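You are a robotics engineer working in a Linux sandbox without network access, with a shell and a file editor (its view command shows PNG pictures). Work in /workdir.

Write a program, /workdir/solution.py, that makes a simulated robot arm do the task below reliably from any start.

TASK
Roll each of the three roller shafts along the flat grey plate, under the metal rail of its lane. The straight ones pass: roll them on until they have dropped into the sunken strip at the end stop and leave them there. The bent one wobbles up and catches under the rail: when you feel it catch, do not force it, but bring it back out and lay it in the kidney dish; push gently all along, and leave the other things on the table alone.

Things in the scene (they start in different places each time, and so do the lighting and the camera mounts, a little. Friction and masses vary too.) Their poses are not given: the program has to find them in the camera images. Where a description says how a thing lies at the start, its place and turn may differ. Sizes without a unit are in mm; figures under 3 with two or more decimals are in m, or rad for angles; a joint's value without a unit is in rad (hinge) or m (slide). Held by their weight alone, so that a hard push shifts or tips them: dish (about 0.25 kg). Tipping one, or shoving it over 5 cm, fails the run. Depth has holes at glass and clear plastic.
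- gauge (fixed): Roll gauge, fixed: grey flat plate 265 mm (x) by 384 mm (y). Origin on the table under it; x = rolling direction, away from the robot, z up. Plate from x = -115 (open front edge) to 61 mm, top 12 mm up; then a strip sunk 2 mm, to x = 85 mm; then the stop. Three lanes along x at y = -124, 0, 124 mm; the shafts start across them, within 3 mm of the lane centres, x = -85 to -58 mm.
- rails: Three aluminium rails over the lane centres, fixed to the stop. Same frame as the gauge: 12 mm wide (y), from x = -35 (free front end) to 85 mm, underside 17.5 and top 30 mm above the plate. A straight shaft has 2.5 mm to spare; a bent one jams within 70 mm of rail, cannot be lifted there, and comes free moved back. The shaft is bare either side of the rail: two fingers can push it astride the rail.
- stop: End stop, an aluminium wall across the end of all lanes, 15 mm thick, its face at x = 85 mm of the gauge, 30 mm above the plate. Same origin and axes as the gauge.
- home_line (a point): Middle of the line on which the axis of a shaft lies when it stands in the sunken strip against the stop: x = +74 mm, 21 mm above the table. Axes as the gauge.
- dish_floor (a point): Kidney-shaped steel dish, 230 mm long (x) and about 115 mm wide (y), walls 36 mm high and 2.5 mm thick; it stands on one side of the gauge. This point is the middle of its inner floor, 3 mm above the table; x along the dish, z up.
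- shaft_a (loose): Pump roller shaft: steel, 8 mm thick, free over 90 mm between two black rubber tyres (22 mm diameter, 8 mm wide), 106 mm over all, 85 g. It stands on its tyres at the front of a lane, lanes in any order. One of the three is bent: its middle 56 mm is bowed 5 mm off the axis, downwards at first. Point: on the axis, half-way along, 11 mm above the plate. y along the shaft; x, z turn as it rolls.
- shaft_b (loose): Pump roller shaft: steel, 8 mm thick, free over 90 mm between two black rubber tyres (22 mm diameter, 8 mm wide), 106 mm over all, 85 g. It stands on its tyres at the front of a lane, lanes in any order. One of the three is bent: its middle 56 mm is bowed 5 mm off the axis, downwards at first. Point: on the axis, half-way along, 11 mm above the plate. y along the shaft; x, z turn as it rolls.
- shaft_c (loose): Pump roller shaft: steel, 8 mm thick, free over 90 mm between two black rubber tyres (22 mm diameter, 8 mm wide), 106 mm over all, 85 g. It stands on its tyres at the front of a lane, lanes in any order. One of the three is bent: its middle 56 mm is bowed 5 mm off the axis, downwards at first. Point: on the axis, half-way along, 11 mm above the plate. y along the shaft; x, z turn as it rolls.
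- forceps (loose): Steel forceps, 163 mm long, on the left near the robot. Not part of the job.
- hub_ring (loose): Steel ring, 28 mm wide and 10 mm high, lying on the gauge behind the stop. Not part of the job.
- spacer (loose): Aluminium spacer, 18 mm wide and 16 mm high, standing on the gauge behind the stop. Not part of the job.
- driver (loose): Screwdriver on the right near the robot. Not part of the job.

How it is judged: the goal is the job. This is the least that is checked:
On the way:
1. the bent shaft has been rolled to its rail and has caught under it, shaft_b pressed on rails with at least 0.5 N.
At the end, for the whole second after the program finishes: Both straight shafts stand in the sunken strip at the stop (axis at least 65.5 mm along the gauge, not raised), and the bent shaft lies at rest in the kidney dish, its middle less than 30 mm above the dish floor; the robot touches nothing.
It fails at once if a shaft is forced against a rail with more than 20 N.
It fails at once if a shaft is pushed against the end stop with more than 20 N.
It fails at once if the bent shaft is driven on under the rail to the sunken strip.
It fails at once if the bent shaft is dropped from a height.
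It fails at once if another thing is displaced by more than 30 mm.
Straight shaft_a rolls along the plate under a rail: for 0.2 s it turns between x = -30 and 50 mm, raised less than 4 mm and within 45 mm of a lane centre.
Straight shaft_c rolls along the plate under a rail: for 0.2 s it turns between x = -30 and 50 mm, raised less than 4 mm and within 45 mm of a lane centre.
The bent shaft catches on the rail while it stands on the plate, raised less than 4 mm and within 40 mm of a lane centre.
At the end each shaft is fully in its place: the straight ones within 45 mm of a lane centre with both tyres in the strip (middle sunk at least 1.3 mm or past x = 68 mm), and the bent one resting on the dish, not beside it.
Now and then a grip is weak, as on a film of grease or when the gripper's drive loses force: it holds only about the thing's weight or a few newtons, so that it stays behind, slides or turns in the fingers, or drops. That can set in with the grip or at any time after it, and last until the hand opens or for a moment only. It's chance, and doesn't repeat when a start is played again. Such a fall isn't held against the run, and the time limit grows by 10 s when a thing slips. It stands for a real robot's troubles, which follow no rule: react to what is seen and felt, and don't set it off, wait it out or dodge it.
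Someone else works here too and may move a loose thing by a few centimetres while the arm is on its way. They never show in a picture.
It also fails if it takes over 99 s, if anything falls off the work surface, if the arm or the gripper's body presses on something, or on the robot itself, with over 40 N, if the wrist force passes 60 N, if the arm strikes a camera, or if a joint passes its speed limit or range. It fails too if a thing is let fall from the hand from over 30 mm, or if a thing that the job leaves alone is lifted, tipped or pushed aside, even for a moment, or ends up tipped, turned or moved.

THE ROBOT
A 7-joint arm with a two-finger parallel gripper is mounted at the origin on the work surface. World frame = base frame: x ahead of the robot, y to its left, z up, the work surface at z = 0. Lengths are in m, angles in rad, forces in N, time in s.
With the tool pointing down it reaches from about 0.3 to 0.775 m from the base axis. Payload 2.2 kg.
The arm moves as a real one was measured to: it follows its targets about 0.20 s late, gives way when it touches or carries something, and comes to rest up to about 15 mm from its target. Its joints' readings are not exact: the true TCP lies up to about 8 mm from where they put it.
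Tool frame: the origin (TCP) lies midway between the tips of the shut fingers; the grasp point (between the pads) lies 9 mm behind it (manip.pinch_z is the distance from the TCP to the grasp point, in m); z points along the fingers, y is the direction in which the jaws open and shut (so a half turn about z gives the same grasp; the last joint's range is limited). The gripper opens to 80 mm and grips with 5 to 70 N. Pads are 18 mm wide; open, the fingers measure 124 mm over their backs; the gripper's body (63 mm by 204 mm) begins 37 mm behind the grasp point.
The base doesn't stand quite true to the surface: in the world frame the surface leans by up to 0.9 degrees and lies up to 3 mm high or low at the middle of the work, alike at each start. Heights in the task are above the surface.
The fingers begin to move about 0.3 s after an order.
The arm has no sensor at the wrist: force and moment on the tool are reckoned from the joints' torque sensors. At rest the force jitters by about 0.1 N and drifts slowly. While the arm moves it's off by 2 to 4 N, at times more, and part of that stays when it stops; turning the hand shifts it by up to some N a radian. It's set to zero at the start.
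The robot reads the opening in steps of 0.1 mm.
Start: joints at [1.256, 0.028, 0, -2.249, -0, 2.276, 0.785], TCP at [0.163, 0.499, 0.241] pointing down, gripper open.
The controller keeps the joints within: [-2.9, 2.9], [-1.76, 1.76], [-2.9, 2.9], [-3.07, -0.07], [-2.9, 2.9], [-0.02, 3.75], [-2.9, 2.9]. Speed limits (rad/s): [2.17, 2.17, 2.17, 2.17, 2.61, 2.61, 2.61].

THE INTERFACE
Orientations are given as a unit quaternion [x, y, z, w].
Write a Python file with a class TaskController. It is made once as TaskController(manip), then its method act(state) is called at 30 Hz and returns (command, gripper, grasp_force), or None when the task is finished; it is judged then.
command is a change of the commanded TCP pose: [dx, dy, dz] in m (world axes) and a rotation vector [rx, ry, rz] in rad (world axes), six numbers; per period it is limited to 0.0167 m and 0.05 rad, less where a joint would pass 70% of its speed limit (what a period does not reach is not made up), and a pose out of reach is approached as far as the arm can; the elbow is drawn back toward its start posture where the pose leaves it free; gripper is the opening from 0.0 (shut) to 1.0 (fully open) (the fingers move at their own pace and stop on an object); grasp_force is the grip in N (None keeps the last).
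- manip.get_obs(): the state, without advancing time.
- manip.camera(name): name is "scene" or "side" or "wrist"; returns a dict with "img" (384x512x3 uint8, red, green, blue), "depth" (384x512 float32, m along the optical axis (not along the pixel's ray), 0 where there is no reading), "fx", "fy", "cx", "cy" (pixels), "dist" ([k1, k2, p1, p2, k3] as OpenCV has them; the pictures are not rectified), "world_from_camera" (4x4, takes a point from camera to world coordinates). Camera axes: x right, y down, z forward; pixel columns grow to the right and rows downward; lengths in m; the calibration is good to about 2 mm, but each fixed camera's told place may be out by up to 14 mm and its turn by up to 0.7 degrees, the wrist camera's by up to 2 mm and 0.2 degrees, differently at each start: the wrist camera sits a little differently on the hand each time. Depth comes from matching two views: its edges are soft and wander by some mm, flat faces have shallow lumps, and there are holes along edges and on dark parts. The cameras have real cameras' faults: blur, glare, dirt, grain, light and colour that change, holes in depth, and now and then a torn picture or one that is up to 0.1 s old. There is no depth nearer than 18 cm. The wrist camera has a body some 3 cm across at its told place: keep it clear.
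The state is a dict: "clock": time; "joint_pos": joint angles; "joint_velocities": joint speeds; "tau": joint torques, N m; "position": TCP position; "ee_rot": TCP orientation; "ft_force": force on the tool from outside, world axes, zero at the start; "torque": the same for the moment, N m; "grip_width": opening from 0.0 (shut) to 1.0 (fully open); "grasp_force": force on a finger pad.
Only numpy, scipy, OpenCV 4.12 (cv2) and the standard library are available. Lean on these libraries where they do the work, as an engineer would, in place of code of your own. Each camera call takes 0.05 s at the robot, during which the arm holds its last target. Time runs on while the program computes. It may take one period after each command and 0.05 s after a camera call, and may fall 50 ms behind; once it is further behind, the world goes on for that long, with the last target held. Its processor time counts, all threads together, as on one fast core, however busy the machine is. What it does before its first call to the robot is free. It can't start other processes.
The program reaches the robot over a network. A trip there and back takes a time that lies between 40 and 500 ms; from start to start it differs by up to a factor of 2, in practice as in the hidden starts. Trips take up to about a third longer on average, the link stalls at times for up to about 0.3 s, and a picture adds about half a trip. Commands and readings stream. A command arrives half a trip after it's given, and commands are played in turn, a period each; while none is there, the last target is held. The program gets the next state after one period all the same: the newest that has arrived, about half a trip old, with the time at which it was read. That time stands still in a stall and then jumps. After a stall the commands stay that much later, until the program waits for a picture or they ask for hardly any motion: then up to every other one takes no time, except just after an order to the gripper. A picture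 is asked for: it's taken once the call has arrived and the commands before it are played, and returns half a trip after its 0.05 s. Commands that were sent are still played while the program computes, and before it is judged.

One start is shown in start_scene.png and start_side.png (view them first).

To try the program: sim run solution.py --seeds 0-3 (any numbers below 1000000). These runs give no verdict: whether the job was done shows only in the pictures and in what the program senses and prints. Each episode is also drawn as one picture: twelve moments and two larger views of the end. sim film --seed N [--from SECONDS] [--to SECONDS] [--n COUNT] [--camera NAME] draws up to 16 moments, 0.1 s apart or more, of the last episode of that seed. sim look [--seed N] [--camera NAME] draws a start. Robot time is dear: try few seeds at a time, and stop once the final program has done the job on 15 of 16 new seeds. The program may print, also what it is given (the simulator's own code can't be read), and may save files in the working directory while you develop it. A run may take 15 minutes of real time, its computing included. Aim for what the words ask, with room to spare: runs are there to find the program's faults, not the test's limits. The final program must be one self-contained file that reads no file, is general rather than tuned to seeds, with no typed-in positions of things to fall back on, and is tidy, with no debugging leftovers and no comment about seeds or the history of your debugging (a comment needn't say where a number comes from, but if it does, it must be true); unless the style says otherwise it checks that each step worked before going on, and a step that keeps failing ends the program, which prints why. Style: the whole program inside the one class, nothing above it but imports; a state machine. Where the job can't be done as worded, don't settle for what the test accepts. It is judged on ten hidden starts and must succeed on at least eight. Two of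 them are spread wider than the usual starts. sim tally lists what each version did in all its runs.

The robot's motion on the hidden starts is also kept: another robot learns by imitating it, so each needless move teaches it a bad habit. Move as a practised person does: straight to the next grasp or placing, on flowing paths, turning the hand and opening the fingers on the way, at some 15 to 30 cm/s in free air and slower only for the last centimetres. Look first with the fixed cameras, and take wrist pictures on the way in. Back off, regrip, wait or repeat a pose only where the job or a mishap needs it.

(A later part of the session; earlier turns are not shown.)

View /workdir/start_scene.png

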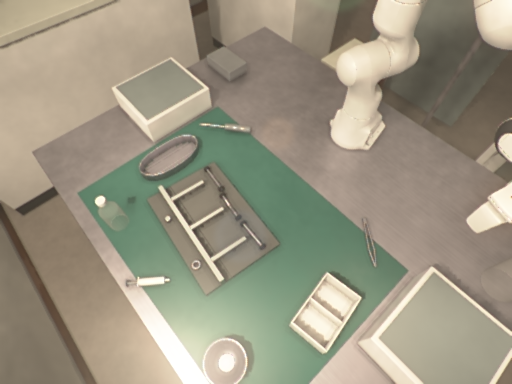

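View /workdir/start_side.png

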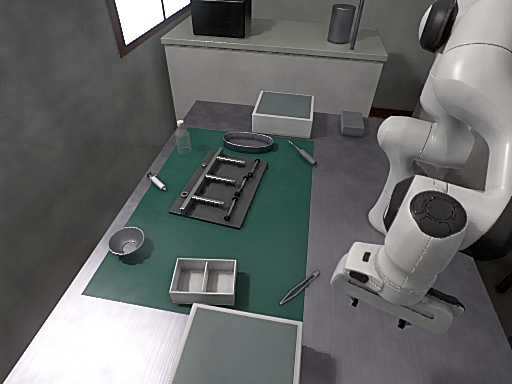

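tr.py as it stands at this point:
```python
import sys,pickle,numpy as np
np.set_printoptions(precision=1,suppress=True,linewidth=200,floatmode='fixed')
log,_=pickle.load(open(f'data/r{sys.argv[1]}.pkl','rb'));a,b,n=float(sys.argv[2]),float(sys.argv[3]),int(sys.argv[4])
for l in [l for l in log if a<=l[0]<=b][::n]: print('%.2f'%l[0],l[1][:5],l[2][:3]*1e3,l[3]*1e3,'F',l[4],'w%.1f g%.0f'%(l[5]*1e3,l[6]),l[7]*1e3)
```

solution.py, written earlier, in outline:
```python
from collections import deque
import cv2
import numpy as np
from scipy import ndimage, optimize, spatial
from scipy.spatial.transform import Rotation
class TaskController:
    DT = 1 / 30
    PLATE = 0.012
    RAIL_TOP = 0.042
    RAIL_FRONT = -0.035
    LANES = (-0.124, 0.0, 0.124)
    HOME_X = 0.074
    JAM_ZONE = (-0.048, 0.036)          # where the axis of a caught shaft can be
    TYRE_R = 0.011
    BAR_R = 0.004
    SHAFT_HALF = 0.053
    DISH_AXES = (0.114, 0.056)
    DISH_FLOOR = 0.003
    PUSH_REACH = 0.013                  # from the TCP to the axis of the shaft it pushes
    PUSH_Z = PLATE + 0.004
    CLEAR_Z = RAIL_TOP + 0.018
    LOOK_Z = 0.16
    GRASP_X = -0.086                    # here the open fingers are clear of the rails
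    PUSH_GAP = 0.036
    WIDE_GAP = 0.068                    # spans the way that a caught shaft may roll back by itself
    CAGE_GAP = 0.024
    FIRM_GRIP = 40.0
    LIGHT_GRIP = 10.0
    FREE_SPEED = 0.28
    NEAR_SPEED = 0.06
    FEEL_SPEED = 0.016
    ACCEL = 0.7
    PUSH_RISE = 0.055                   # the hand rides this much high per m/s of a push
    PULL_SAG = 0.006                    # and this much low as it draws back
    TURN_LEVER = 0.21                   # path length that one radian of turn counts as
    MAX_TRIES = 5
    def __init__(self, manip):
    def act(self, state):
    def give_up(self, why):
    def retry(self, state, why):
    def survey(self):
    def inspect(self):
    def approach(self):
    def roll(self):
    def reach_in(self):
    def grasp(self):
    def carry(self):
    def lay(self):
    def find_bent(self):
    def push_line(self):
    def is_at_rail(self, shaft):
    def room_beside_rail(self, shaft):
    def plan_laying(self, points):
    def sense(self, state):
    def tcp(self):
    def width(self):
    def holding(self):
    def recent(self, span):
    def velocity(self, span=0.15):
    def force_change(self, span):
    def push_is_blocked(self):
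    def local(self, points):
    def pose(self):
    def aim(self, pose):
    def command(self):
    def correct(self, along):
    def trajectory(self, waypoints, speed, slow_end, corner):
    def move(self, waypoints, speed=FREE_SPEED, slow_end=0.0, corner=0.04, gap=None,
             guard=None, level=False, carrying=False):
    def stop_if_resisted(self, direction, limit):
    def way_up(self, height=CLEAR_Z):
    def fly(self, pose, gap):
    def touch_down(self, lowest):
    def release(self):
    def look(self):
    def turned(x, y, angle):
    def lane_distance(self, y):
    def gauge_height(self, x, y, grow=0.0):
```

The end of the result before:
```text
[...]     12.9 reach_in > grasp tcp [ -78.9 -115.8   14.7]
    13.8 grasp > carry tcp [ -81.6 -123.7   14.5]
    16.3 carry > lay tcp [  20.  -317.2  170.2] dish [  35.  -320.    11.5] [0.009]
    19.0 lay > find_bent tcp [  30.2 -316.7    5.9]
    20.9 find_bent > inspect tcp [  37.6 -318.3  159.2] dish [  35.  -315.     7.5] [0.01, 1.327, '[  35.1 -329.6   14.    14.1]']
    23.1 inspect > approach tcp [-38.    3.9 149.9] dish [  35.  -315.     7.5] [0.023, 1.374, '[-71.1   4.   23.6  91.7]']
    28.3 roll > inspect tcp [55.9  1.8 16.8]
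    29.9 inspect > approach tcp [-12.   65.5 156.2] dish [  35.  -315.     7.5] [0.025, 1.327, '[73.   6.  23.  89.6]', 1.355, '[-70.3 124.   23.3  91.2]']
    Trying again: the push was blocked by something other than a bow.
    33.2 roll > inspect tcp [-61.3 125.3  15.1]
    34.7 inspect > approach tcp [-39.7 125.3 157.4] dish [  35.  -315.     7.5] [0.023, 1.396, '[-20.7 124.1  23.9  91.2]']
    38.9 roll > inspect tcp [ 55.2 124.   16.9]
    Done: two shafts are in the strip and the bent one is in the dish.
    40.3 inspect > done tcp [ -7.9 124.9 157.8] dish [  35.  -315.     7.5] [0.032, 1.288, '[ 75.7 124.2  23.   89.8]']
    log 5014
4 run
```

```bash
cd /workdir; python3 tr.py 5014 32.2 33.7 1; cat > ms.py <<'E'
import sys,pickle,numpy as np,itertools,glob
from solution import TaskController as T
for k in sys.argv[1:] or [f[6:10] for f in glob.glob('data/r*')]:
  log,_=pickle.load(open(f'data/r{k}.pkl','rb'));c=T(None);R=[];out=[]
  for i,l in enumerate(log):
    c.sense(l[8]);R.append((-c.force_change(1.5)[0],c.velocity()[0]*1e3,l[6],c.force_change(1.5)[2]))
  R=np.array(R);i=0
  for s,g in itertools.groupby(log,lambda l:l[1]):
    n=len(list(g))
    if s=='roll':
      if log[i+n][1]=='reach_in': out.append('CATCH r%.1f v%.0f g%.1f up%.1f pk%.1f/g%.1f'%(*R[i+n],R[i+n:i+n+15,0].max(),R[i+n:i+n+15,2].max()))
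      else: r=R[i+24:i+n+1];out.append('free r%.1f g%.1f'%(r[:,0].max(),r[:,2].max()))
    i+=n
  print(k,' | '.join(out))
E
python3 ms.py
```

```text
32.20 roll [-86.3 124.0  16.0] [-103.7  123.5   16.7] F [ 2.3  2.1 -0.5] w36.0 g0 [ 1.1 -0.3 -3.3]
32.24 roll [-84.3 124.0  16.0] [-103.5  123.5   16.7] F [ 2.2  2.0 -0.5] w36.0 g0 [ 1.1 -0.3 -3.3]
32.27 roll [-82.3 124.0  16.0] [-103.3  123.5   16.8] F [ 2.0  2.0 -0.3] w36.0 g0 [ 1.1 -0.3 -3.3]
32.30 roll [-80.3 124.0  16.0] [-103.0  123.5   16.9] F [ 2.0  1.7 -0.2] w36.0 g0 [ 1.1 -0.2 -3.4]
32.33 roll [-78.3 124.0  16.0] [-102.6  123.5   17.0] F [ 1.7  1.8 -0.3] w36.0 g0 [ 1.1 -0.2 -3.4]
32.38 roll [-76.3 124.0  16.0] [-102.0  123.5   17.1] F [ 1.2  1.8 -0.6] w36.0 g0 [ 1.1 -0.2 -3.4]
32.40 roll [-74.3 124.0  16.0] [-101.6  123.5   17.1] F [ 0.9  1.8 -0.5] w36.0 g0 [ 1.1 -0.2 -3.5]
32.43 roll [-72.3 124.0  16.0] [-100.8  123.5   17.0] F [ 0.4  1.7 -0.9] w36.0 g0 [ 1.1 -0.2 -3.5]
32.46 roll [-70.3 124.0  16.0] [-100.0  123.5   17.0] F [ 0.2  1.9 -0.8] w36.0 g0 [ 1.1 -0.1 -3.6]
32.49 roll [-68.3 124.0  16.0] [-98.7 123.6  16.8] F [ 0.3  2.0 -0.9] w36.0 g0 [ 1.1 -0.1 -3.6]
32.52 roll [-66.3 124.0  16.0] [-97.3 123.6  16.7] F [-0.1  1.8 -0.2] w36.0 g0 [ 1.1 -0.1 -3.6]
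32.56 roll [-64.3 124.0  16.0] [-95.6 123.7  16.6] F [-0.6  1.6 -0.3] w36.0 g0 [ 1.1 -0.1 -3.6]
32.59 roll [-62.3 124.0  16.0] [-93.7 123.8  16.4] F [-0.8  1.8 -0.0] w36.0 g0 [ 1.1 -0.1 -3.7]
32.62 roll [-60.3 124.0  16.0] [-92.2 123.9  16.3] F [-1.1  1.8 -0.1] w36.0 g0 [ 1.1 -0.1 -3.7]
32.67 roll [-58.3 124.0  16.0] [-89.1 124.0  16.1] F [-0.7  1.8  0.4] w36.0 g0 [ 1.1 -0.1 -3.7]
32.68 roll [-56.3 124.0  16.0] [-88.0 124.1  16.0] F [-1.1  1.9  0.7] w36.0 g0 [ 1.1 -0.1 -3.7]
32.68 roll [-54.3 124.0  16.0] [-88.0 124.1  16.0] F [-1.1  1.9  0.7] w36.0 g0 [ 1.1 -0.1 -3.7]
32.68 roll [-52.3 124.0  16.0] [-88.0 124.1  16.0] F [-1.1  1.9  0.7] w36.0 g0 [ 1.1 -0.1 -3.7]
32.68 roll [-52.3 124.0  16.0] [-88.0 124.1  16.0] F [-1.1  1.9  0.7] w36.0 g0 [ 1.1 -0.1 -3.7]
32.83 roll [-50.3 124.0  16.0] [-80.6 124.4  15.5] F [-3.4  1.4  2.0] w36.0 g1 [ 1.1 -0.1 -3.7]
32.86 roll [-48.3 124.0  16.0] [-79.6 124.6  15.7] F [-1.5  1.5  0.9] w36.0 g0 [ 1.1 -0.1 -3.6]
32.91 roll [-46.3 124.0  16.0] [-76.4 124.9  16.2] F [-1.2  1.6  1.4] w36.0 g0 [ 1.1 -0.2 -3.7]
32.94 roll [-44.3 124.0  16.0] [-74.2 125.0  16.4] F [-0.7  1.5  1.7] w36.0 g0 [ 1.1 -0.2 -3.7]
32.98 roll [-42.3 124.0  16.0] [-72.1 125.1  16.4] F [-0.9  1.4  1.4] w36.0 g0 [ 1.1 -0.2 -3.7]
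33.01 roll [-40.3 124.0  16.0] [-70.1 125.2  16.3] F [-0.6  1.1  1.4] w36.0 g0 [ 1.1 -0.3 -3.7]
33.04 roll [-38.3 124.0  16.0] [-68.3 125.2  16.1] F [-1.1  1.4  1.0] w36.0 g0 [ 1.1 -0.3 -3.7]
33.05 roll [-36.3 124.0  16.0] [-67.9 125.2  16.0] F [-0.9  1.5  1.0] w36.0 g0 [ 1.1 -0.4 -3.7]
33.11 roll [-34.3 124.0  16.0] [-64.8 125.3  15.6] F [-0.7  1.2  0.6] w36.0 g0 [ 1.1 -0.4 -3.7]
33.14 roll [-32.3 124.0  16.0] [-63.1 125.3  15.4] F [-1.2  1.3  0.5] w36.0 g0 [ 1.1 -0.5 -3.7]
33.17 roll [-30.3 124.0  16.0] [-61.5 125.3  15.1] F [-6.3  0.8  8.0] w36.0 g4 [ 1.1 -0.5 -3.6]
33.20 inspe [-31.2 124.0  16.1] [-61.3 125.3  15.1] F [-7.5  0.6  6.4] w36.0 g3 [ 1.0 -0.5 -3.3]
33.23 inspe [-32.1 124.0  16.2] [-60.6 125.4  15.4] F [-2.6  1.1  0.3] w36.0 g0 [ 0.9 -0.4 -2.9]
33.27 inspe [-33.9 124.0  16.4] [-58.4 125.6  15.9] F [-2.8  0.8  0.7] w36.0 g0 [ 0.8 -0.4 -2.6]
33.31 inspe [-36.5 124.0  16.7] [-56.5 125.7  16.1] F [-1.8  1.2  0.8] w36.0 g0 [ 0.7 -0.4 -2.4]
33.34 inspe [-40.0 124.0  17.1] [-54.4 125.8  16.2] F [-2.4  1.4  1.1] w36.0 g0 [ 0.6 -0.3 -2.1]
33.38 inspe [-44.2 124.0  17.6] [-52.3 125.8  16.2] F [-2.8  1.5  1.2] w36.0 g0 [ 0.6 -0.3 -1.9]
33.41 inspe [-49.3 124.0  18.2] [-50.2 125.8  16.2] F [-2.2  2.1  0.8] w36.0 g0 [ 0.5 -0.3 -1.7]
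33.44 inspe [-54.7 124.0  19.0] [-48.1 125.7  16.0] F [-2.2  1.3  0.7] w36.0 g0 [ 0.5 -0.2 -1.6]
33.48 inspe [-59.6 124.0  20.7] [-46.1 125.7  15.9] F [-1.8  1.5  0.7] w36.0 g0 [ 0.4 -0.2 -1.4]
33.51 inspe [-63.6 124.0  23.3] [-44.0 125.7  15.7] F [-1.5  1.4 -0.1] w36.0 g0 [ 0.4 -0.2 -1.3]
33.54 inspe [-66.9 124.0  26.9] [-42.0 125.7  15.5] F [-1.0  1.1 -0.1] w36.0 g0 [ 0.3 -0.2 -1.1]
33.58 inspe [-69.6 124.0  31.6] [-40.2 125.7  15.3] F [ 0.2  1.0 -0.3] w36.0 g0 [ 0.3 -0.2 -1.0]
33.61 inspe [-71.6 124.0  37.2] [-38.8 125.7  15.1] F [0.5 1.2 0.3] w36.0 g0 [ 0.3 -0.1 -0.9]
33.63 inspe [-72.8 124.0  43.8] [-38.1 125.6  15.0] F [1.0 1.4 0.2] w36.0 g0 [ 0.2 -0.1 -0.8]
33.67 inspe [-73.3 124.0  51.4] [-37.7 125.6  14.7] F [-1.0  0.9  4.4] w36.0 g3 [ 0.2 -0.1 -0.7]
33.69 inspe [-73.1 124.0  59.7] [-37.8 125.6  14.7] F [-0.5  0.8  2.3] w36.0 g1 [ 0.2 -0.1 -0.7]
6067 free r1.7 g0.1 | free r2.1 g0.1 | CATCH r2.7 v2 g1.6 up0.5 pk4.5/g2.5
0945 CATCH r2.6 v5 g0.8 up1.6 pk2.8/g0.8 | free r0.9 g0.1 | free r2.3 g0.1
2919 free r1.5 g0.1 | CATCH r2.7 v1 g1.5 up0.8 pk5.0/g2.6 | free r2.3 g0.0
4173 free r3.3 g0.1 | free r1.7 g0.2 | CATCH r2.8 v3 g1.4 up0.3 pk4.8/g2.6
1525 CATCH r2.5 v4 g1.4 up-0.1 pk4.1/g2.3 | free r1.7 g0.1 | free r3.2 g0.2
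9672 free r1.3 g0.1 | CATCH r2.5 v1 g1.4 up0.5 pk3.6/g2.3 | free r3.2 g0.1
7818 free r1.4 g0.4 | free r1.7 g0.0 | CATCH r2.7 v1 g1.6 up0.9 pk4.0/g2.5
5014 CATCH r2.6 v1 g1.6 up1.6 pk6.7/g3.5 | free r1.9 g1.4 | free r7.4 g3.7 | free r0.8 g0.1
6380 CATCH r2.7 v6 g1.9 up1.4 pk3.4/g2.6 | free r1.5 g0.3 | free r2.3 g0.1
9990 free r1.2 g0.1 | CATCH r2.9 v4 g1.9 up1.8 pk4.0/g2.8 | free r1.9 g0.1
0835 CATCH r2.7 v4 g1.5 up1.8 pk4.1/g2.3 | free r1.2 g0.1 | free r2.7 g0.1
```

```bash
cd /workdir; python3 tr.py 0945 7 9.9 4;python3 tr.py 0945 9.9 11.3 1; echo; python3 tr.py 5014 7.6 9 2; echo;  python3 tr.py 5014 25.5 28.8 4; python3 tr.py 5014 11.5 13.9 4
```

```text
7.00 roll [ -57.0 -122.0   16.0] [ -80.2 -121.2   15.3] F [ 1.0 -3.9 -0.3] w36.0 g0 [ 1.1 -2.2 -2.4]
7.12 roll [ -54.3 -122.0   16.0] [ -72.6 -121.6   15.2] F [ 0.2 -4.3  0.2] w36.0 g0 [ 1.1 -2.3 -1.0]
7.26 roll [ -52.1 -122.0   16.0] [ -64.7 -121.9   15.4] F [ 1.0 -4.7  0.6] w36.0 g0 [ 1.1 -2.3 -0.8]
7.40 roll [ -50.0 -122.0   16.0] [ -58.4 -122.1   16.1] F [ 1.2 -4.8  1.0] w36.0 g0 [ 1.1 -2.3 -0.8]
7.53 roll [ -47.9 -122.0   16.0] [ -55.5 -122.4   16.6] F [ 1.3 -5.0  0.9] w36.0 g0 [ 1.1 -2.3 -0.9]
7.66 roll [ -45.7 -122.0   16.0] [ -53.4 -122.6   16.6] F [ 1.5 -4.9  1.4] w36.0 g0 [ 1.1 -2.2 -1.0]
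7.79 roll [ -43.6 -122.0   16.0] [ -52.6 -122.7   16.4] F [ 0.0 -4.5  2.1] w36.0 g1 [ 1.1 -2.1 -1.1]
7.92 roll [ -41.5 -122.0   16.0] [ -52.2 -122.7   16.4] F [-0.7 -4.3  2.7] w36.0 g1 [ 1.1 -2.0 -1.1]
8.06 roll [ -39.3 -122.0   16.0] [ -50.8 -122.7   16.7] F [ 0.7 -4.6  1.1] w36.0 g0 [ 1.1 -1.9 -1.2]
8.19 roll [ -37.2 -122.0   16.0] [ -46.5 -122.4   17.0] F [ 1.1 -5.2  1.2] w36.0 g0 [ 1.1 -1.8 -1.4]
8.32 roll [ -35.1 -122.0   16.0] [ -43.3 -122.0   16.6] F [ 1.1 -4.6  0.8] w36.0 g0 [ 1.1 -1.7 -1.5]
8.46 roll [ -32.9 -122.0   16.0] [ -40.9 -121.8   16.1] F [ 0.7 -4.4  0.8] w36.0 g0 [ 1.1 -1.8 -1.6]
8.59 roll [ -30.8 -122.0   16.0] [ -38.8 -121.9   15.9] F [ 0.9 -4.2  1.2] w36.0 g0 [ 1.1 -1.8 -1.5]
8.72 roll [ -28.7 -122.0   16.0] [ -36.7 -122.0   15.7] F [ 1.0 -3.7  1.1] w36.0 g0 [ 1.1 -1.8 -1.5]
8.86 roll [ -26.5 -122.0   16.0] [ -34.6 -122.0   15.7] F [ 0.6 -4.1  1.1] w36.0 g0 [ 1.1 -1.8 -1.5]
8.98 roll [ -24.4 -122.0   16.0] [ -32.6 -122.0   15.8] F [ 0.8 -3.4  1.1] w36.0 g0 [ 1.1 -1.8 -1.4]
9.12 roll [ -22.3 -122.0   16.0] [ -30.3 -122.0   15.8] F [ 1.3 -3.8  0.6] w36.0 g0 [ 1.1 -1.8 -1.4]
9.26 roll [ -20.1 -122.0   16.0] [ -28.2 -122.0   15.8] F [ 1.2 -4.8  0.4] w36.0 g0 [ 1.1 -1.8 -1.4]
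9.39 roll [ -18.0 -122.0   16.0] [ -26.2 -122.0   15.8] F [ 1.5 -5.7  0.0] w36.0 g0 [ 1.1 -1.8 -1.3]
9.53 roll [ -15.9 -122.0   16.0] [ -24.2 -121.9   15.9] F [ 1.3 -6.0  0.3] w36.0 g0 [ 1.1 -1.8 -1.3]
9.67 roll [ -13.7 -122.0   16.0] [ -22.1 -121.9   15.9] F [ 1.9 -5.8  0.5] w36.0 g0 [ 1.1 -1.8 -1.3]
9.80 roll [ -11.6 -122.0   16.0] [ -20.0 -121.9   16.0] F [ 1.6 -5.7  0.4] w36.0 g0 [ 1.1 -1.8 -1.3]
9.93 roll [  -9.5 -122.0   16.0] [ -18.1 -121.8   16.0] F [ 1.0 -5.1  0.1] w36.0 g0 [ 1.1 -1.9 -1.3]
9.95 roll [  -8.9 -122.0   16.0] [ -17.7 -121.8   16.0] F [ 1.2 -5.2 -0.0] w36.0 g0 [ 1.1 -1.9 -1.3]
9.99 roll [  -8.4 -122.0   16.0] [ -17.0 -121.8   16.0] F [ 1.4 -4.7 -0.1] w36.0 g0 [ 1.1 -1.9 -1.3]
10.02 roll [  -7.9 -122.0   16.0] [ -16.6 -121.8   16.0] F [ 1.4 -4.5  0.0] w36.0 g0 [ 1.1 -1.9 -1.3]
10.06 roll [  -7.3 -122.0   16.0] [ -16.1 -121.8   16.0] F [ 1.2 -4.1  0.1] w36.0 g0 [ 1.1 -1.9 -1.3]
10.10 roll [  -6.8 -122.0   16.0] [ -15.5 -121.8   16.0] F [ 0.9 -4.0  0.5] w36.0 g0 [ 1.1 -1.9 -1.3]
10.12 roll [  -6.3 -122.0   16.0] [ -15.2 -121.9   16.0] F [ 1.0 -4.1  0.7] w36.0 g0 [ 1.1 -1.9 -1.3]
10.16 roll [  -5.7 -122.0   16.0] [ -14.7 -121.9   15.9] F [ 1.1 -4.3  0.9] w36.0 g0 [ 1.1 -1.9 -1.3]
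10.19 roll [  -5.2 -122.0   16.0] [ -14.2 -121.9   15.9] F [ 1.1 -4.2  0.9] w36.0 g0 [ 1.1 -1.9 -1.3]
10.22 roll [  -4.7 -122.0   16.0] [ -13.7 -121.9   15.9] F [ 1.0 -4.4  0.8] w36.0 g0 [ 1.1 -1.9 -1.3]
10.27 roll [  -4.1 -122.0   16.0] [ -13.1 -121.9   15.9] F [ 1.3 -4.4  0.5] w36.0 g0 [ 1.1 -1.9 -1.3]
10.29 roll [  -3.6 -122.0   16.0] [ -12.7 -121.9   15.9] F [ 1.1 -4.5  0.6] w36.0 g0 [ 1.1 -1.9 -1.3]
10.31 roll [  -3.1 -122.0   16.0] [ -12.4 -121.9   16.0] F [ 1.1 -4.4  0.7] w36.0 g0 [ 1.1 -1.9 -1.3]
10.37 roll [  -2.5 -122.0   16.0] [ -11.5 -121.9   16.0] F [ 0.7 -4.6  0.6] w36.0 g0 [ 1.1 -1.9 -1.3]
10.38 roll [  -2.0 -122.0   16.0] [ -11.2 -121.9   16.0] F [ 0.7 -4.7  0.6] w36.0 g0 [ 1.1 -1.9 -1.3]
10.43 roll [  -1.5 -122.0   16.0] [ -10.5 -121.9   16.0] F [ 0.6 -4.7  0.9] w36.0 g0 [ 1.1 -1.9 -1.2]
10.46 roll [  -0.9 -122.0   16.0] [ -10.0 -121.9   16.0] F [ 0.7 -4.6  0.7] w36.0 g0 [ 1.1 -1.9 -1.2]
10.48 roll [  -0.4 -122.0   16.0] [  -9.6 -121.9   16.0] F [ 0.9 -4.3  1.0] w36.0 g0 [ 1.1 -2.0 -1.2]
10.48 roll [   0.1 -122.0   16.0] [  -9.6 -121.9   16.0] F [ 0.9 -4.3  1.0] w36.0 g0 [ 1.1 -2.0 -1.2]
10.48 roll [   0.7 -122.0   16.0] [  -9.6 -121.9   16.0] F [ 0.9 -4.3  1.0] w36.0 g0 [ 1.1 -2.0 -1.2]
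10.48 roll [   0.7 -122.0   16.0] [  -9.6 -121.9   16.0] F [ 0.9 -4.3  1.0] w36.0 g0 [ 1.1 -2.0 -1.2]
10.62 roll [   1.2 -122.0   16.0] [  -7.6 -121.9   15.9] F [-0.7 -4.2  1.9] w36.0 g1 [ 1.1 -2.0 -1.2]
10.66 roll [   1.7 -122.0   16.0] [  -7.4 -121.9   15.9] F [-1.0 -4.4  2.1] w36.0 g1 [ 1.1 -2.0 -1.2]
10.69 roll [   2.3 -122.0   16.0] [  -7.3 -121.9   15.9] F [-1.4 -4.3  2.1] w36.0 g1 [ 1.1 -2.0 -1.2]
10.73 reach [   1.4 -122.0   16.2] [  -7.1 -121.9   15.8] F [-1.3 -4.2  2.1] w36.0 g1 [ 1.0 -1.8 -1.1]
10.76 reach [   0.6 -122.0   16.4] [  -6.9 -121.8   15.9] F [-1.6 -4.3  2.0] w36.0 g1 [ 0.9 -1.6 -1.0]
10.80 reach [  -1.2 -122.0   16.8] [  -6.6 -121.8   15.9] F [-1.5 -4.2  1.9] w36.0 g1 [ 0.8 -1.4 -0.9]
10.82 reach [  -3.8 -122.0   17.4] [  -6.5 -121.8   15.9] F [-1.3 -4.3  1.8] w36.0 g1 [ 0.7 -1.3 -0.8]
10.87 reach [  -7.2 -122.0   18.2] [  -6.1 -121.8   15.9] F [-1.4 -4.2  1.8] w36.0 g1 [ 0.7 -1.2 -0.7]
10.88 reach [ -11.1 -122.0   19.4] [  -5.9 -121.8   15.9] F [-1.5 -4.2  1.6] w36.0 g1 [ 0.6 -1.0 -0.7]
10.93 reach [ -14.3 -122.0   21.5] [  -5.4 -121.7   15.9] F [-1.7 -4.6  1.6] w36.0 g1 [ 0.5 -0.9 -0.6]
10.96 reach [ -16.7 -122.0   24.4] [  -5.1 -121.7   15.9] F [-1.8 -4.4  1.6] w36.0 g1 [ 0.5 -0.8 -0.5]
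11.00 reach [ -18.3 -122.0   28.3] [  -4.6 -121.7   15.9] F [-1.6 -4.5  1.6] w36.0 g1 [ 0.4 -0.8 -0.5]
11.03 reach [ -19.0 -122.0   33.3] [  -4.3 -121.7   15.9] F [-1.8 -4.5  1.6] w36.0 g1 [ 0.4 -0.7 -0.4]
11.06 reach [ -19.1 -122.0   39.1] [  -4.0 -121.7   15.9] F [-1.6 -4.7  1.5] w36.0 g1 [ 0.4 -0.6 -0.4]
11.09 reach [ -19.1 -122.0   44.8] [  -3.9 -121.6   15.9] F [-1.4 -4.8  1.5] w36.0 g1 [ 0.3 -0.6 -0.3]
11.12 reach [ -19.0 -122.0   49.7] [  -3.9 -121.7   15.9] F [-1.3 -4.8  1.5] w36.0 g1 [ 0.3 -0.5 -0.3]
11.16 reach [ -19.0 -121.9   53.6] [  -3.9 -121.7   15.8] F [-1.2 -4.4  1.6] w36.0 g1 [ 0.3 -0.4 -0.3]
11.18 reach [ -18.9 -121.7   56.4] [  -4.0 -121.8   15.8] F [-0.7 -4.4  1.5] w36.0 g0 [ 0.2 -0.4 -0.3]
11.23 reach [ -18.8 -121.5   58.5] [  -4.6 -121.9   15.5] F [ 0.8 -4.8  1.4] w36.0 g0 [ 0.2 -0.4 -0.2]
11.26 reach [ -18.7 -121.2   59.7] [  -5.1 -122.1   15.2] F [ 1.4 -4.7  1.1] w36.0 g0 [ 0.2 -0.3 -0.2]
11.30 reach [ -18.5 -120.9   60.0] [  -6.5 -122.4   15.0] F [ 1.2 -5.1  0.9] w36.0 g0 [ 0.2 -0.3 -0.2]

7.62 roll [ -46.7 -123.0   16.0] [ -59.1 -122.7   15.7] F [-1.1  1.9  0.7] w36.0 g0 [ 1.8 -2.7 -1.1]
7.70 roll [ -45.6 -123.0   16.0] [ -57.3 -122.9   15.9] F [-0.6  1.7  0.6] w36.0 g0 [ 1.8 -2.7 -1.1]
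7.76 roll [ -44.5 -123.0   16.0] [ -56.2 -123.1   15.9] F [-0.4  1.6  0.7] w36.0 g0 [ 1.8 -2.7 -1.1]
7.83 roll [ -43.5 -123.0   16.0] [ -54.9 -123.4   15.9] F [-0.3  1.7  0.2] w36.0 g0 [ 1.8 -2.7 -1.0]
7.89 roll [ -42.4 -123.0   16.0] [ -54.0 -123.5   15.8] F [-0.8  1.5  0.2] w36.0 g0 [ 1.8 -2.7 -1.0]
7.97 roll [ -41.3 -123.0   16.0] [ -52.9 -123.7   15.8] F [-0.8  1.7  0.6] w36.0 g0 [ 1.8 -2.6 -1.0]
8.03 roll [ -40.3 -123.0   16.0] [ -51.8 -123.8   15.8] F [-0.8  1.6  0.6] w36.0 g0 [ 1.8 -2.6 -1.0]
8.09 roll [ -39.2 -123.0   16.0] [ -50.9 -123.9   15.9] F [-0.8  1.8  0.6] w36.0 g0 [ 1.8 -2.5 -1.0]
8.17 roll [ -38.1 -123.0   16.0] [ -49.7 -123.9   16.0] F [-0.7  2.1  0.9] w36.0 g0 [ 1.8 -2.4 -1.0]
8.21 roll [ -37.1 -123.0   16.0] [ -49.0 -123.9   16.0] F [-0.9  1.9  0.8] w36.0 g0 [ 1.8 -2.4 -1.0]
8.30 roll [ -36.0 -123.0   16.0] [ -48.6 -124.0   15.8] F [-2.3  2.2  2.0] w36.0 g1 [ 1.8 -2.3 -1.0]
8.36 roll [ -34.9 -123.0   16.0] [ -48.6 -124.0   15.8] F [-2.8  2.2  2.4] w36.0 g1 [ 1.8 -2.2 -1.0]
8.43 roll [ -33.9 -123.0   16.0] [ -48.6 -124.0   15.8] F [-3.1  2.2  2.3] w36.0 g1 [ 1.8 -2.1 -0.9]
8.50 reach [ -35.6 -123.0   16.3] [ -48.5 -124.0   15.8] F [-3.9  2.2  2.6] w36.0 g2 [ 1.5 -1.7 -0.8]
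8.56 reach [ -40.0 -123.0   17.1] [ -48.5 -124.0   15.8] F [-4.5  2.3  2.7] w36.0 g2 [ 1.2 -1.4 -0.6]
8.62 reach [ -47.6 -123.0   18.6] [ -48.4 -124.0   15.8] F [-5.0  2.2  3.3] w36.0 g2 [ 1.0 -1.1 -0.5]
8.69 reach [ -55.6 -123.0   22.2] [ -48.4 -124.0   15.9] F [-5.8  2.2  3.5] w36.0 g3 [ 0.8 -0.9 -0.4]
8.74 reach [ -59.8 -123.0   29.0] [ -48.4 -124.0   15.9] F [-6.2  2.2  3.7] w36.0 g3 [ 0.6 -0.7 -0.3]
8.82 reach [ -60.5 -123.0   39.4] [ -48.3 -124.0   15.9] F [-7.0  2.0  3.6] w36.0 g3 [ 0.5 -0.6 -0.3]
8.90 reach [ -60.5 -123.0   49.8] [ -48.3 -124.0   15.9] F [-7.9  1.9  4.1] w36.0 g4 [ 0.4 -0.5 -0.2]
8.97 reach [ -60.4 -122.7   56.6] [ -48.3 -124.0   15.9] F [-7.2  1.8  3.9] w36.0 g3 [ 0.3 -0.4 -0.2]

25.50 roll [-69.1   2.0  16.0] [-97.1   2.4  16.6] F [-0.1  2.4  0.3] w36.0 g0 [ 1.3 -0.4 -3.5]
25.63 roll [-61.1   2.0  16.0] [-89.2   2.5  16.2] F [1.0 1.9 0.0] w36.0 g0 [ 1.3 -0.5 -3.6]
25.77 roll [-53.1   2.0  16.0] [-80.9   2.5  15.5] F [ 0.1  1.3 -0.7] w36.0 g0 [ 1.3 -0.5 -3.6]
25.88 roll [-45.1   2.0  16.0] [-73.9   2.4  15.1] F [-0.2  2.0  0.2] w36.0 g0 [ 1.3 -0.6 -3.4]
26.04 roll [-37.1   2.0  16.0] [-64.7   2.3  15.4] F [-0.3  2.6 -0.1] w36.0 g0 [ 1.3 -0.7 -3.3]
26.18 roll [-29.1   2.0  16.0] [-56.5   2.2  15.4] F [ 1.0  1.7 -0.5] w36.0 g0 [ 1.3 -0.7 -3.2]
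26.27 roll [-21.1   2.0  16.0] [-51.0   2.2  15.4] F [ 1.1  1.4 -0.5] w36.0 g0 [ 1.3 -0.7 -3.2]
26.43 roll [-17.1   2.0  16.0] [-41.1   2.1  15.4] F [ 1.1  1.3 -0.8] w36.0 g0 [ 1.3 -0.7 -3.1]
26.56 roll [-9.1  2.0 16.0] [-34.9   2.1  15.2] F [ 2.2  1.7 -0.1] w36.0 g0 [ 1.3 -0.7 -3.0]
26.71 roll [-1.1  2.0 16.0] [-31.6   2.0  15.1] F [ 0.6  1.8 -1.0] w36.0 g0 [ 1.3 -0.8 -2.8]
26.82 roll [ 6.9  2.0 16.0] [-26.5   2.1  15.9] F [ 0.9  2.2 -0.3] w36.0 g0 [ 1.3 -0.8 -2.8]
26.98 roll [14.9  2.0 16.0] [-18.2   2.0  15.8] F [-0.0  1.7 -0.5] w36.0 g0 [ 1.3 -0.8 -2.8]
27.10 roll [22.9  2.0 16.0] [-11.0   2.0  15.7] F [-0.3  1.2 -0.9] w36.0 g0 [ 1.3 -0.8 -2.7]
27.23 roll [30.9  2.0 16.0] [-3.1  1.9 15.8] F [0.6 1.8 0.1] w36.0 g0 [ 1.3 -0.7 -2.7]
27.36 roll [38.9  2.0 16.0] [ 4.4  1.8 15.8] F [0.2 1.3 0.1] w36.0 g0 [ 1.3 -0.7 -2.7]
27.51 roll [46.9  2.0 16.0] [13.2  1.8 15.9] F [ 0.9  2.3 -0.1] w36.0 g0 [ 1.3 -0.7 -2.6]
27.64 roll [54.9  2.0 16.0] [21.1  1.8 15.9] F [ 0.1  2.1 -0.5] w36.0 g0 [ 1.3 -0.7 -2.6]
27.75 roll [59.5  2.0 16.0] [27.5  1.8 15.9] F [1.1 1.4 0.1] w36.0 g0 [ 1.3 -0.6 -0.4]
27.91 roll [61.7  2.0 16.0] [36.9  1.8 15.9] F [ 0.8  1.4 -0.1] w36.0 g0 [ 1.3 -0.6 -0.2]
28.03 roll [63.8  2.0 16.0] [44.3  1.8 15.9] F [ 1.0  1.5 -0.0] w36.0 g0 [ 1.3 -0.6 -0.2]
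28.17 roll [65.9  2.0 16.0] [51.4  1.7 16.3] F [1.9 2.4 0.9] w36.0 g0 [ 1.3 -0.5 -0.2]
28.30 inspe [66.7  2.0 16.3] [55.9  1.8 16.8] F [1.6 1.7 0.9] w36.0 g0 [ 1.1 -0.4 -0.2]
28.43 inspe [58.7  2.0 18.8] [58.7  1.8 16.8] F [1.3 2.7 0.7] w36.0 g0 [ 0.8 -0.3 -0.1]
28.57 inspe [52.2  2.0 32.4] [60.9  1.9 16.6] F [1.6 2.8 1.1] w36.0 g0 [ 0.5 -0.2 -0.1]
28.71 inspe [50.6  2.3 60.4] [62.1  1.9 16.3] F [0.6 2.9 0.9] w36.0 g0 [ 0.3 -0.1 -0.1]
11.51 reach [-54.9 -98.0  15.0] [-56.9 -95.8  17.4] F [-1.1 -1.0  0.8] w68.0 g0 [ 2.8 -1.8  6.0]
11.66 reach [-62.9 -98.0  15.0] [-55.6 -96.3  15.7] F [-1.2 -0.4  0.8] w68.0 g0 [ 2.8 -1.8  6.0]
11.79 reach [-70.9 -98.0  15.0] [-54.0 -97.3  16.3] F [-1.3 -0.4  0.1] w68.0 g0 [ 2.8 -1.8  5.9]
11.93 reach [-78.9 -98.1  15.0] [-52.6 -98.2  17.1] F [-1.9 -0.2 -0.0] w68.0 g0 [ 2.8 -1.8  5.6]
12.06 reach [ -85.2 -102.0   15.0] [-52.4 -98.6  17.1] F [-1.5 -0.2  0.2] w68.0 g0 [ 2.8 -1.8  5.3]
12.18 reach [ -86.0 -109.9   15.0] [-54.1 -99.3  16.0] F [-0.8 -0.4  0.3] w62.6 g0 [ 2.8 -1.8  5.0]
12.32 reach [ -86.0 -117.9   15.0] [-58.1 -99.7  14.8] F [ 1.3 -1.5  0.9] w49.0 g1 [ 2.8 -1.8  5.0]
12.47 reach [ -86.0 -122.0   15.0] [ -64.8 -100.0   14.7] F [ 1.3 -1.8  1.8] w35.0 g1 [ 2.8 -1.8  5.1]
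12.60 reach [ -86.0 -122.0   15.0] [ -72.0 -102.0   14.7] F [0.4 0.1 1.3] w25.1 g0 [ 1.8 -1.7  5.1]
12.72 reach [ -86.0 -122.0   15.0] [ -76.3 -106.6   14.7] F [-0.2  0.3  1.1] w24.1 g0 [ 0.9 -1.6  5.2]
12.86 reach [ -86.0 -122.0   15.0] [ -78.5 -114.1   14.7] F [-0.3 -0.3  1.9] w24.0 g0 [-0.1 -1.6  5.2]
12.96 grasp [ -86.0 -122.0   15.0] [ -79.4 -118.7   14.7] F [-0.2 -0.4  1.8] w24.0 g0 [-0.1 -1.6  5.2]
13.12 grasp [ -86.0 -122.0   15.0] [ -80.0 -121.7   14.6] F [-0.4  0.2  1.6] w24.0 g0 [-0.1 -1.6  5.3]
13.24 grasp [ -86.0 -122.0   15.0] [ -80.1 -121.8   14.6] F [-0.2  0.2  1.6] w24.0 g0 [-0.1 -1.6  5.3]
13.38 grasp [ -86.0 -122.0   15.0] [ -80.4 -122.1   14.6] F [-0.0  0.2  1.2] w24.0 g0 [-0.1 -1.6  5.4]
13.52 grasp [ -86.0 -122.0   15.0] [ -80.9 -122.6   14.6] F [0.0 0.3 1.4] w24.0 g0 [-0.1 -1.6  5.4]
13.67 grasp [ -86.0 -122.0   15.0] [ -81.1 -123.2   14.7] F [-0.2 -0.0  1.4] w17.1 g0 [-0.1 -1.6  5.5]
13.79 grasp [ -86.0 -122.0   15.0] [ -81.6 -123.7   14.5] F [-0.2  0.2  2.1] w7.1 g39 [-0.1 -1.6  5.6]
```

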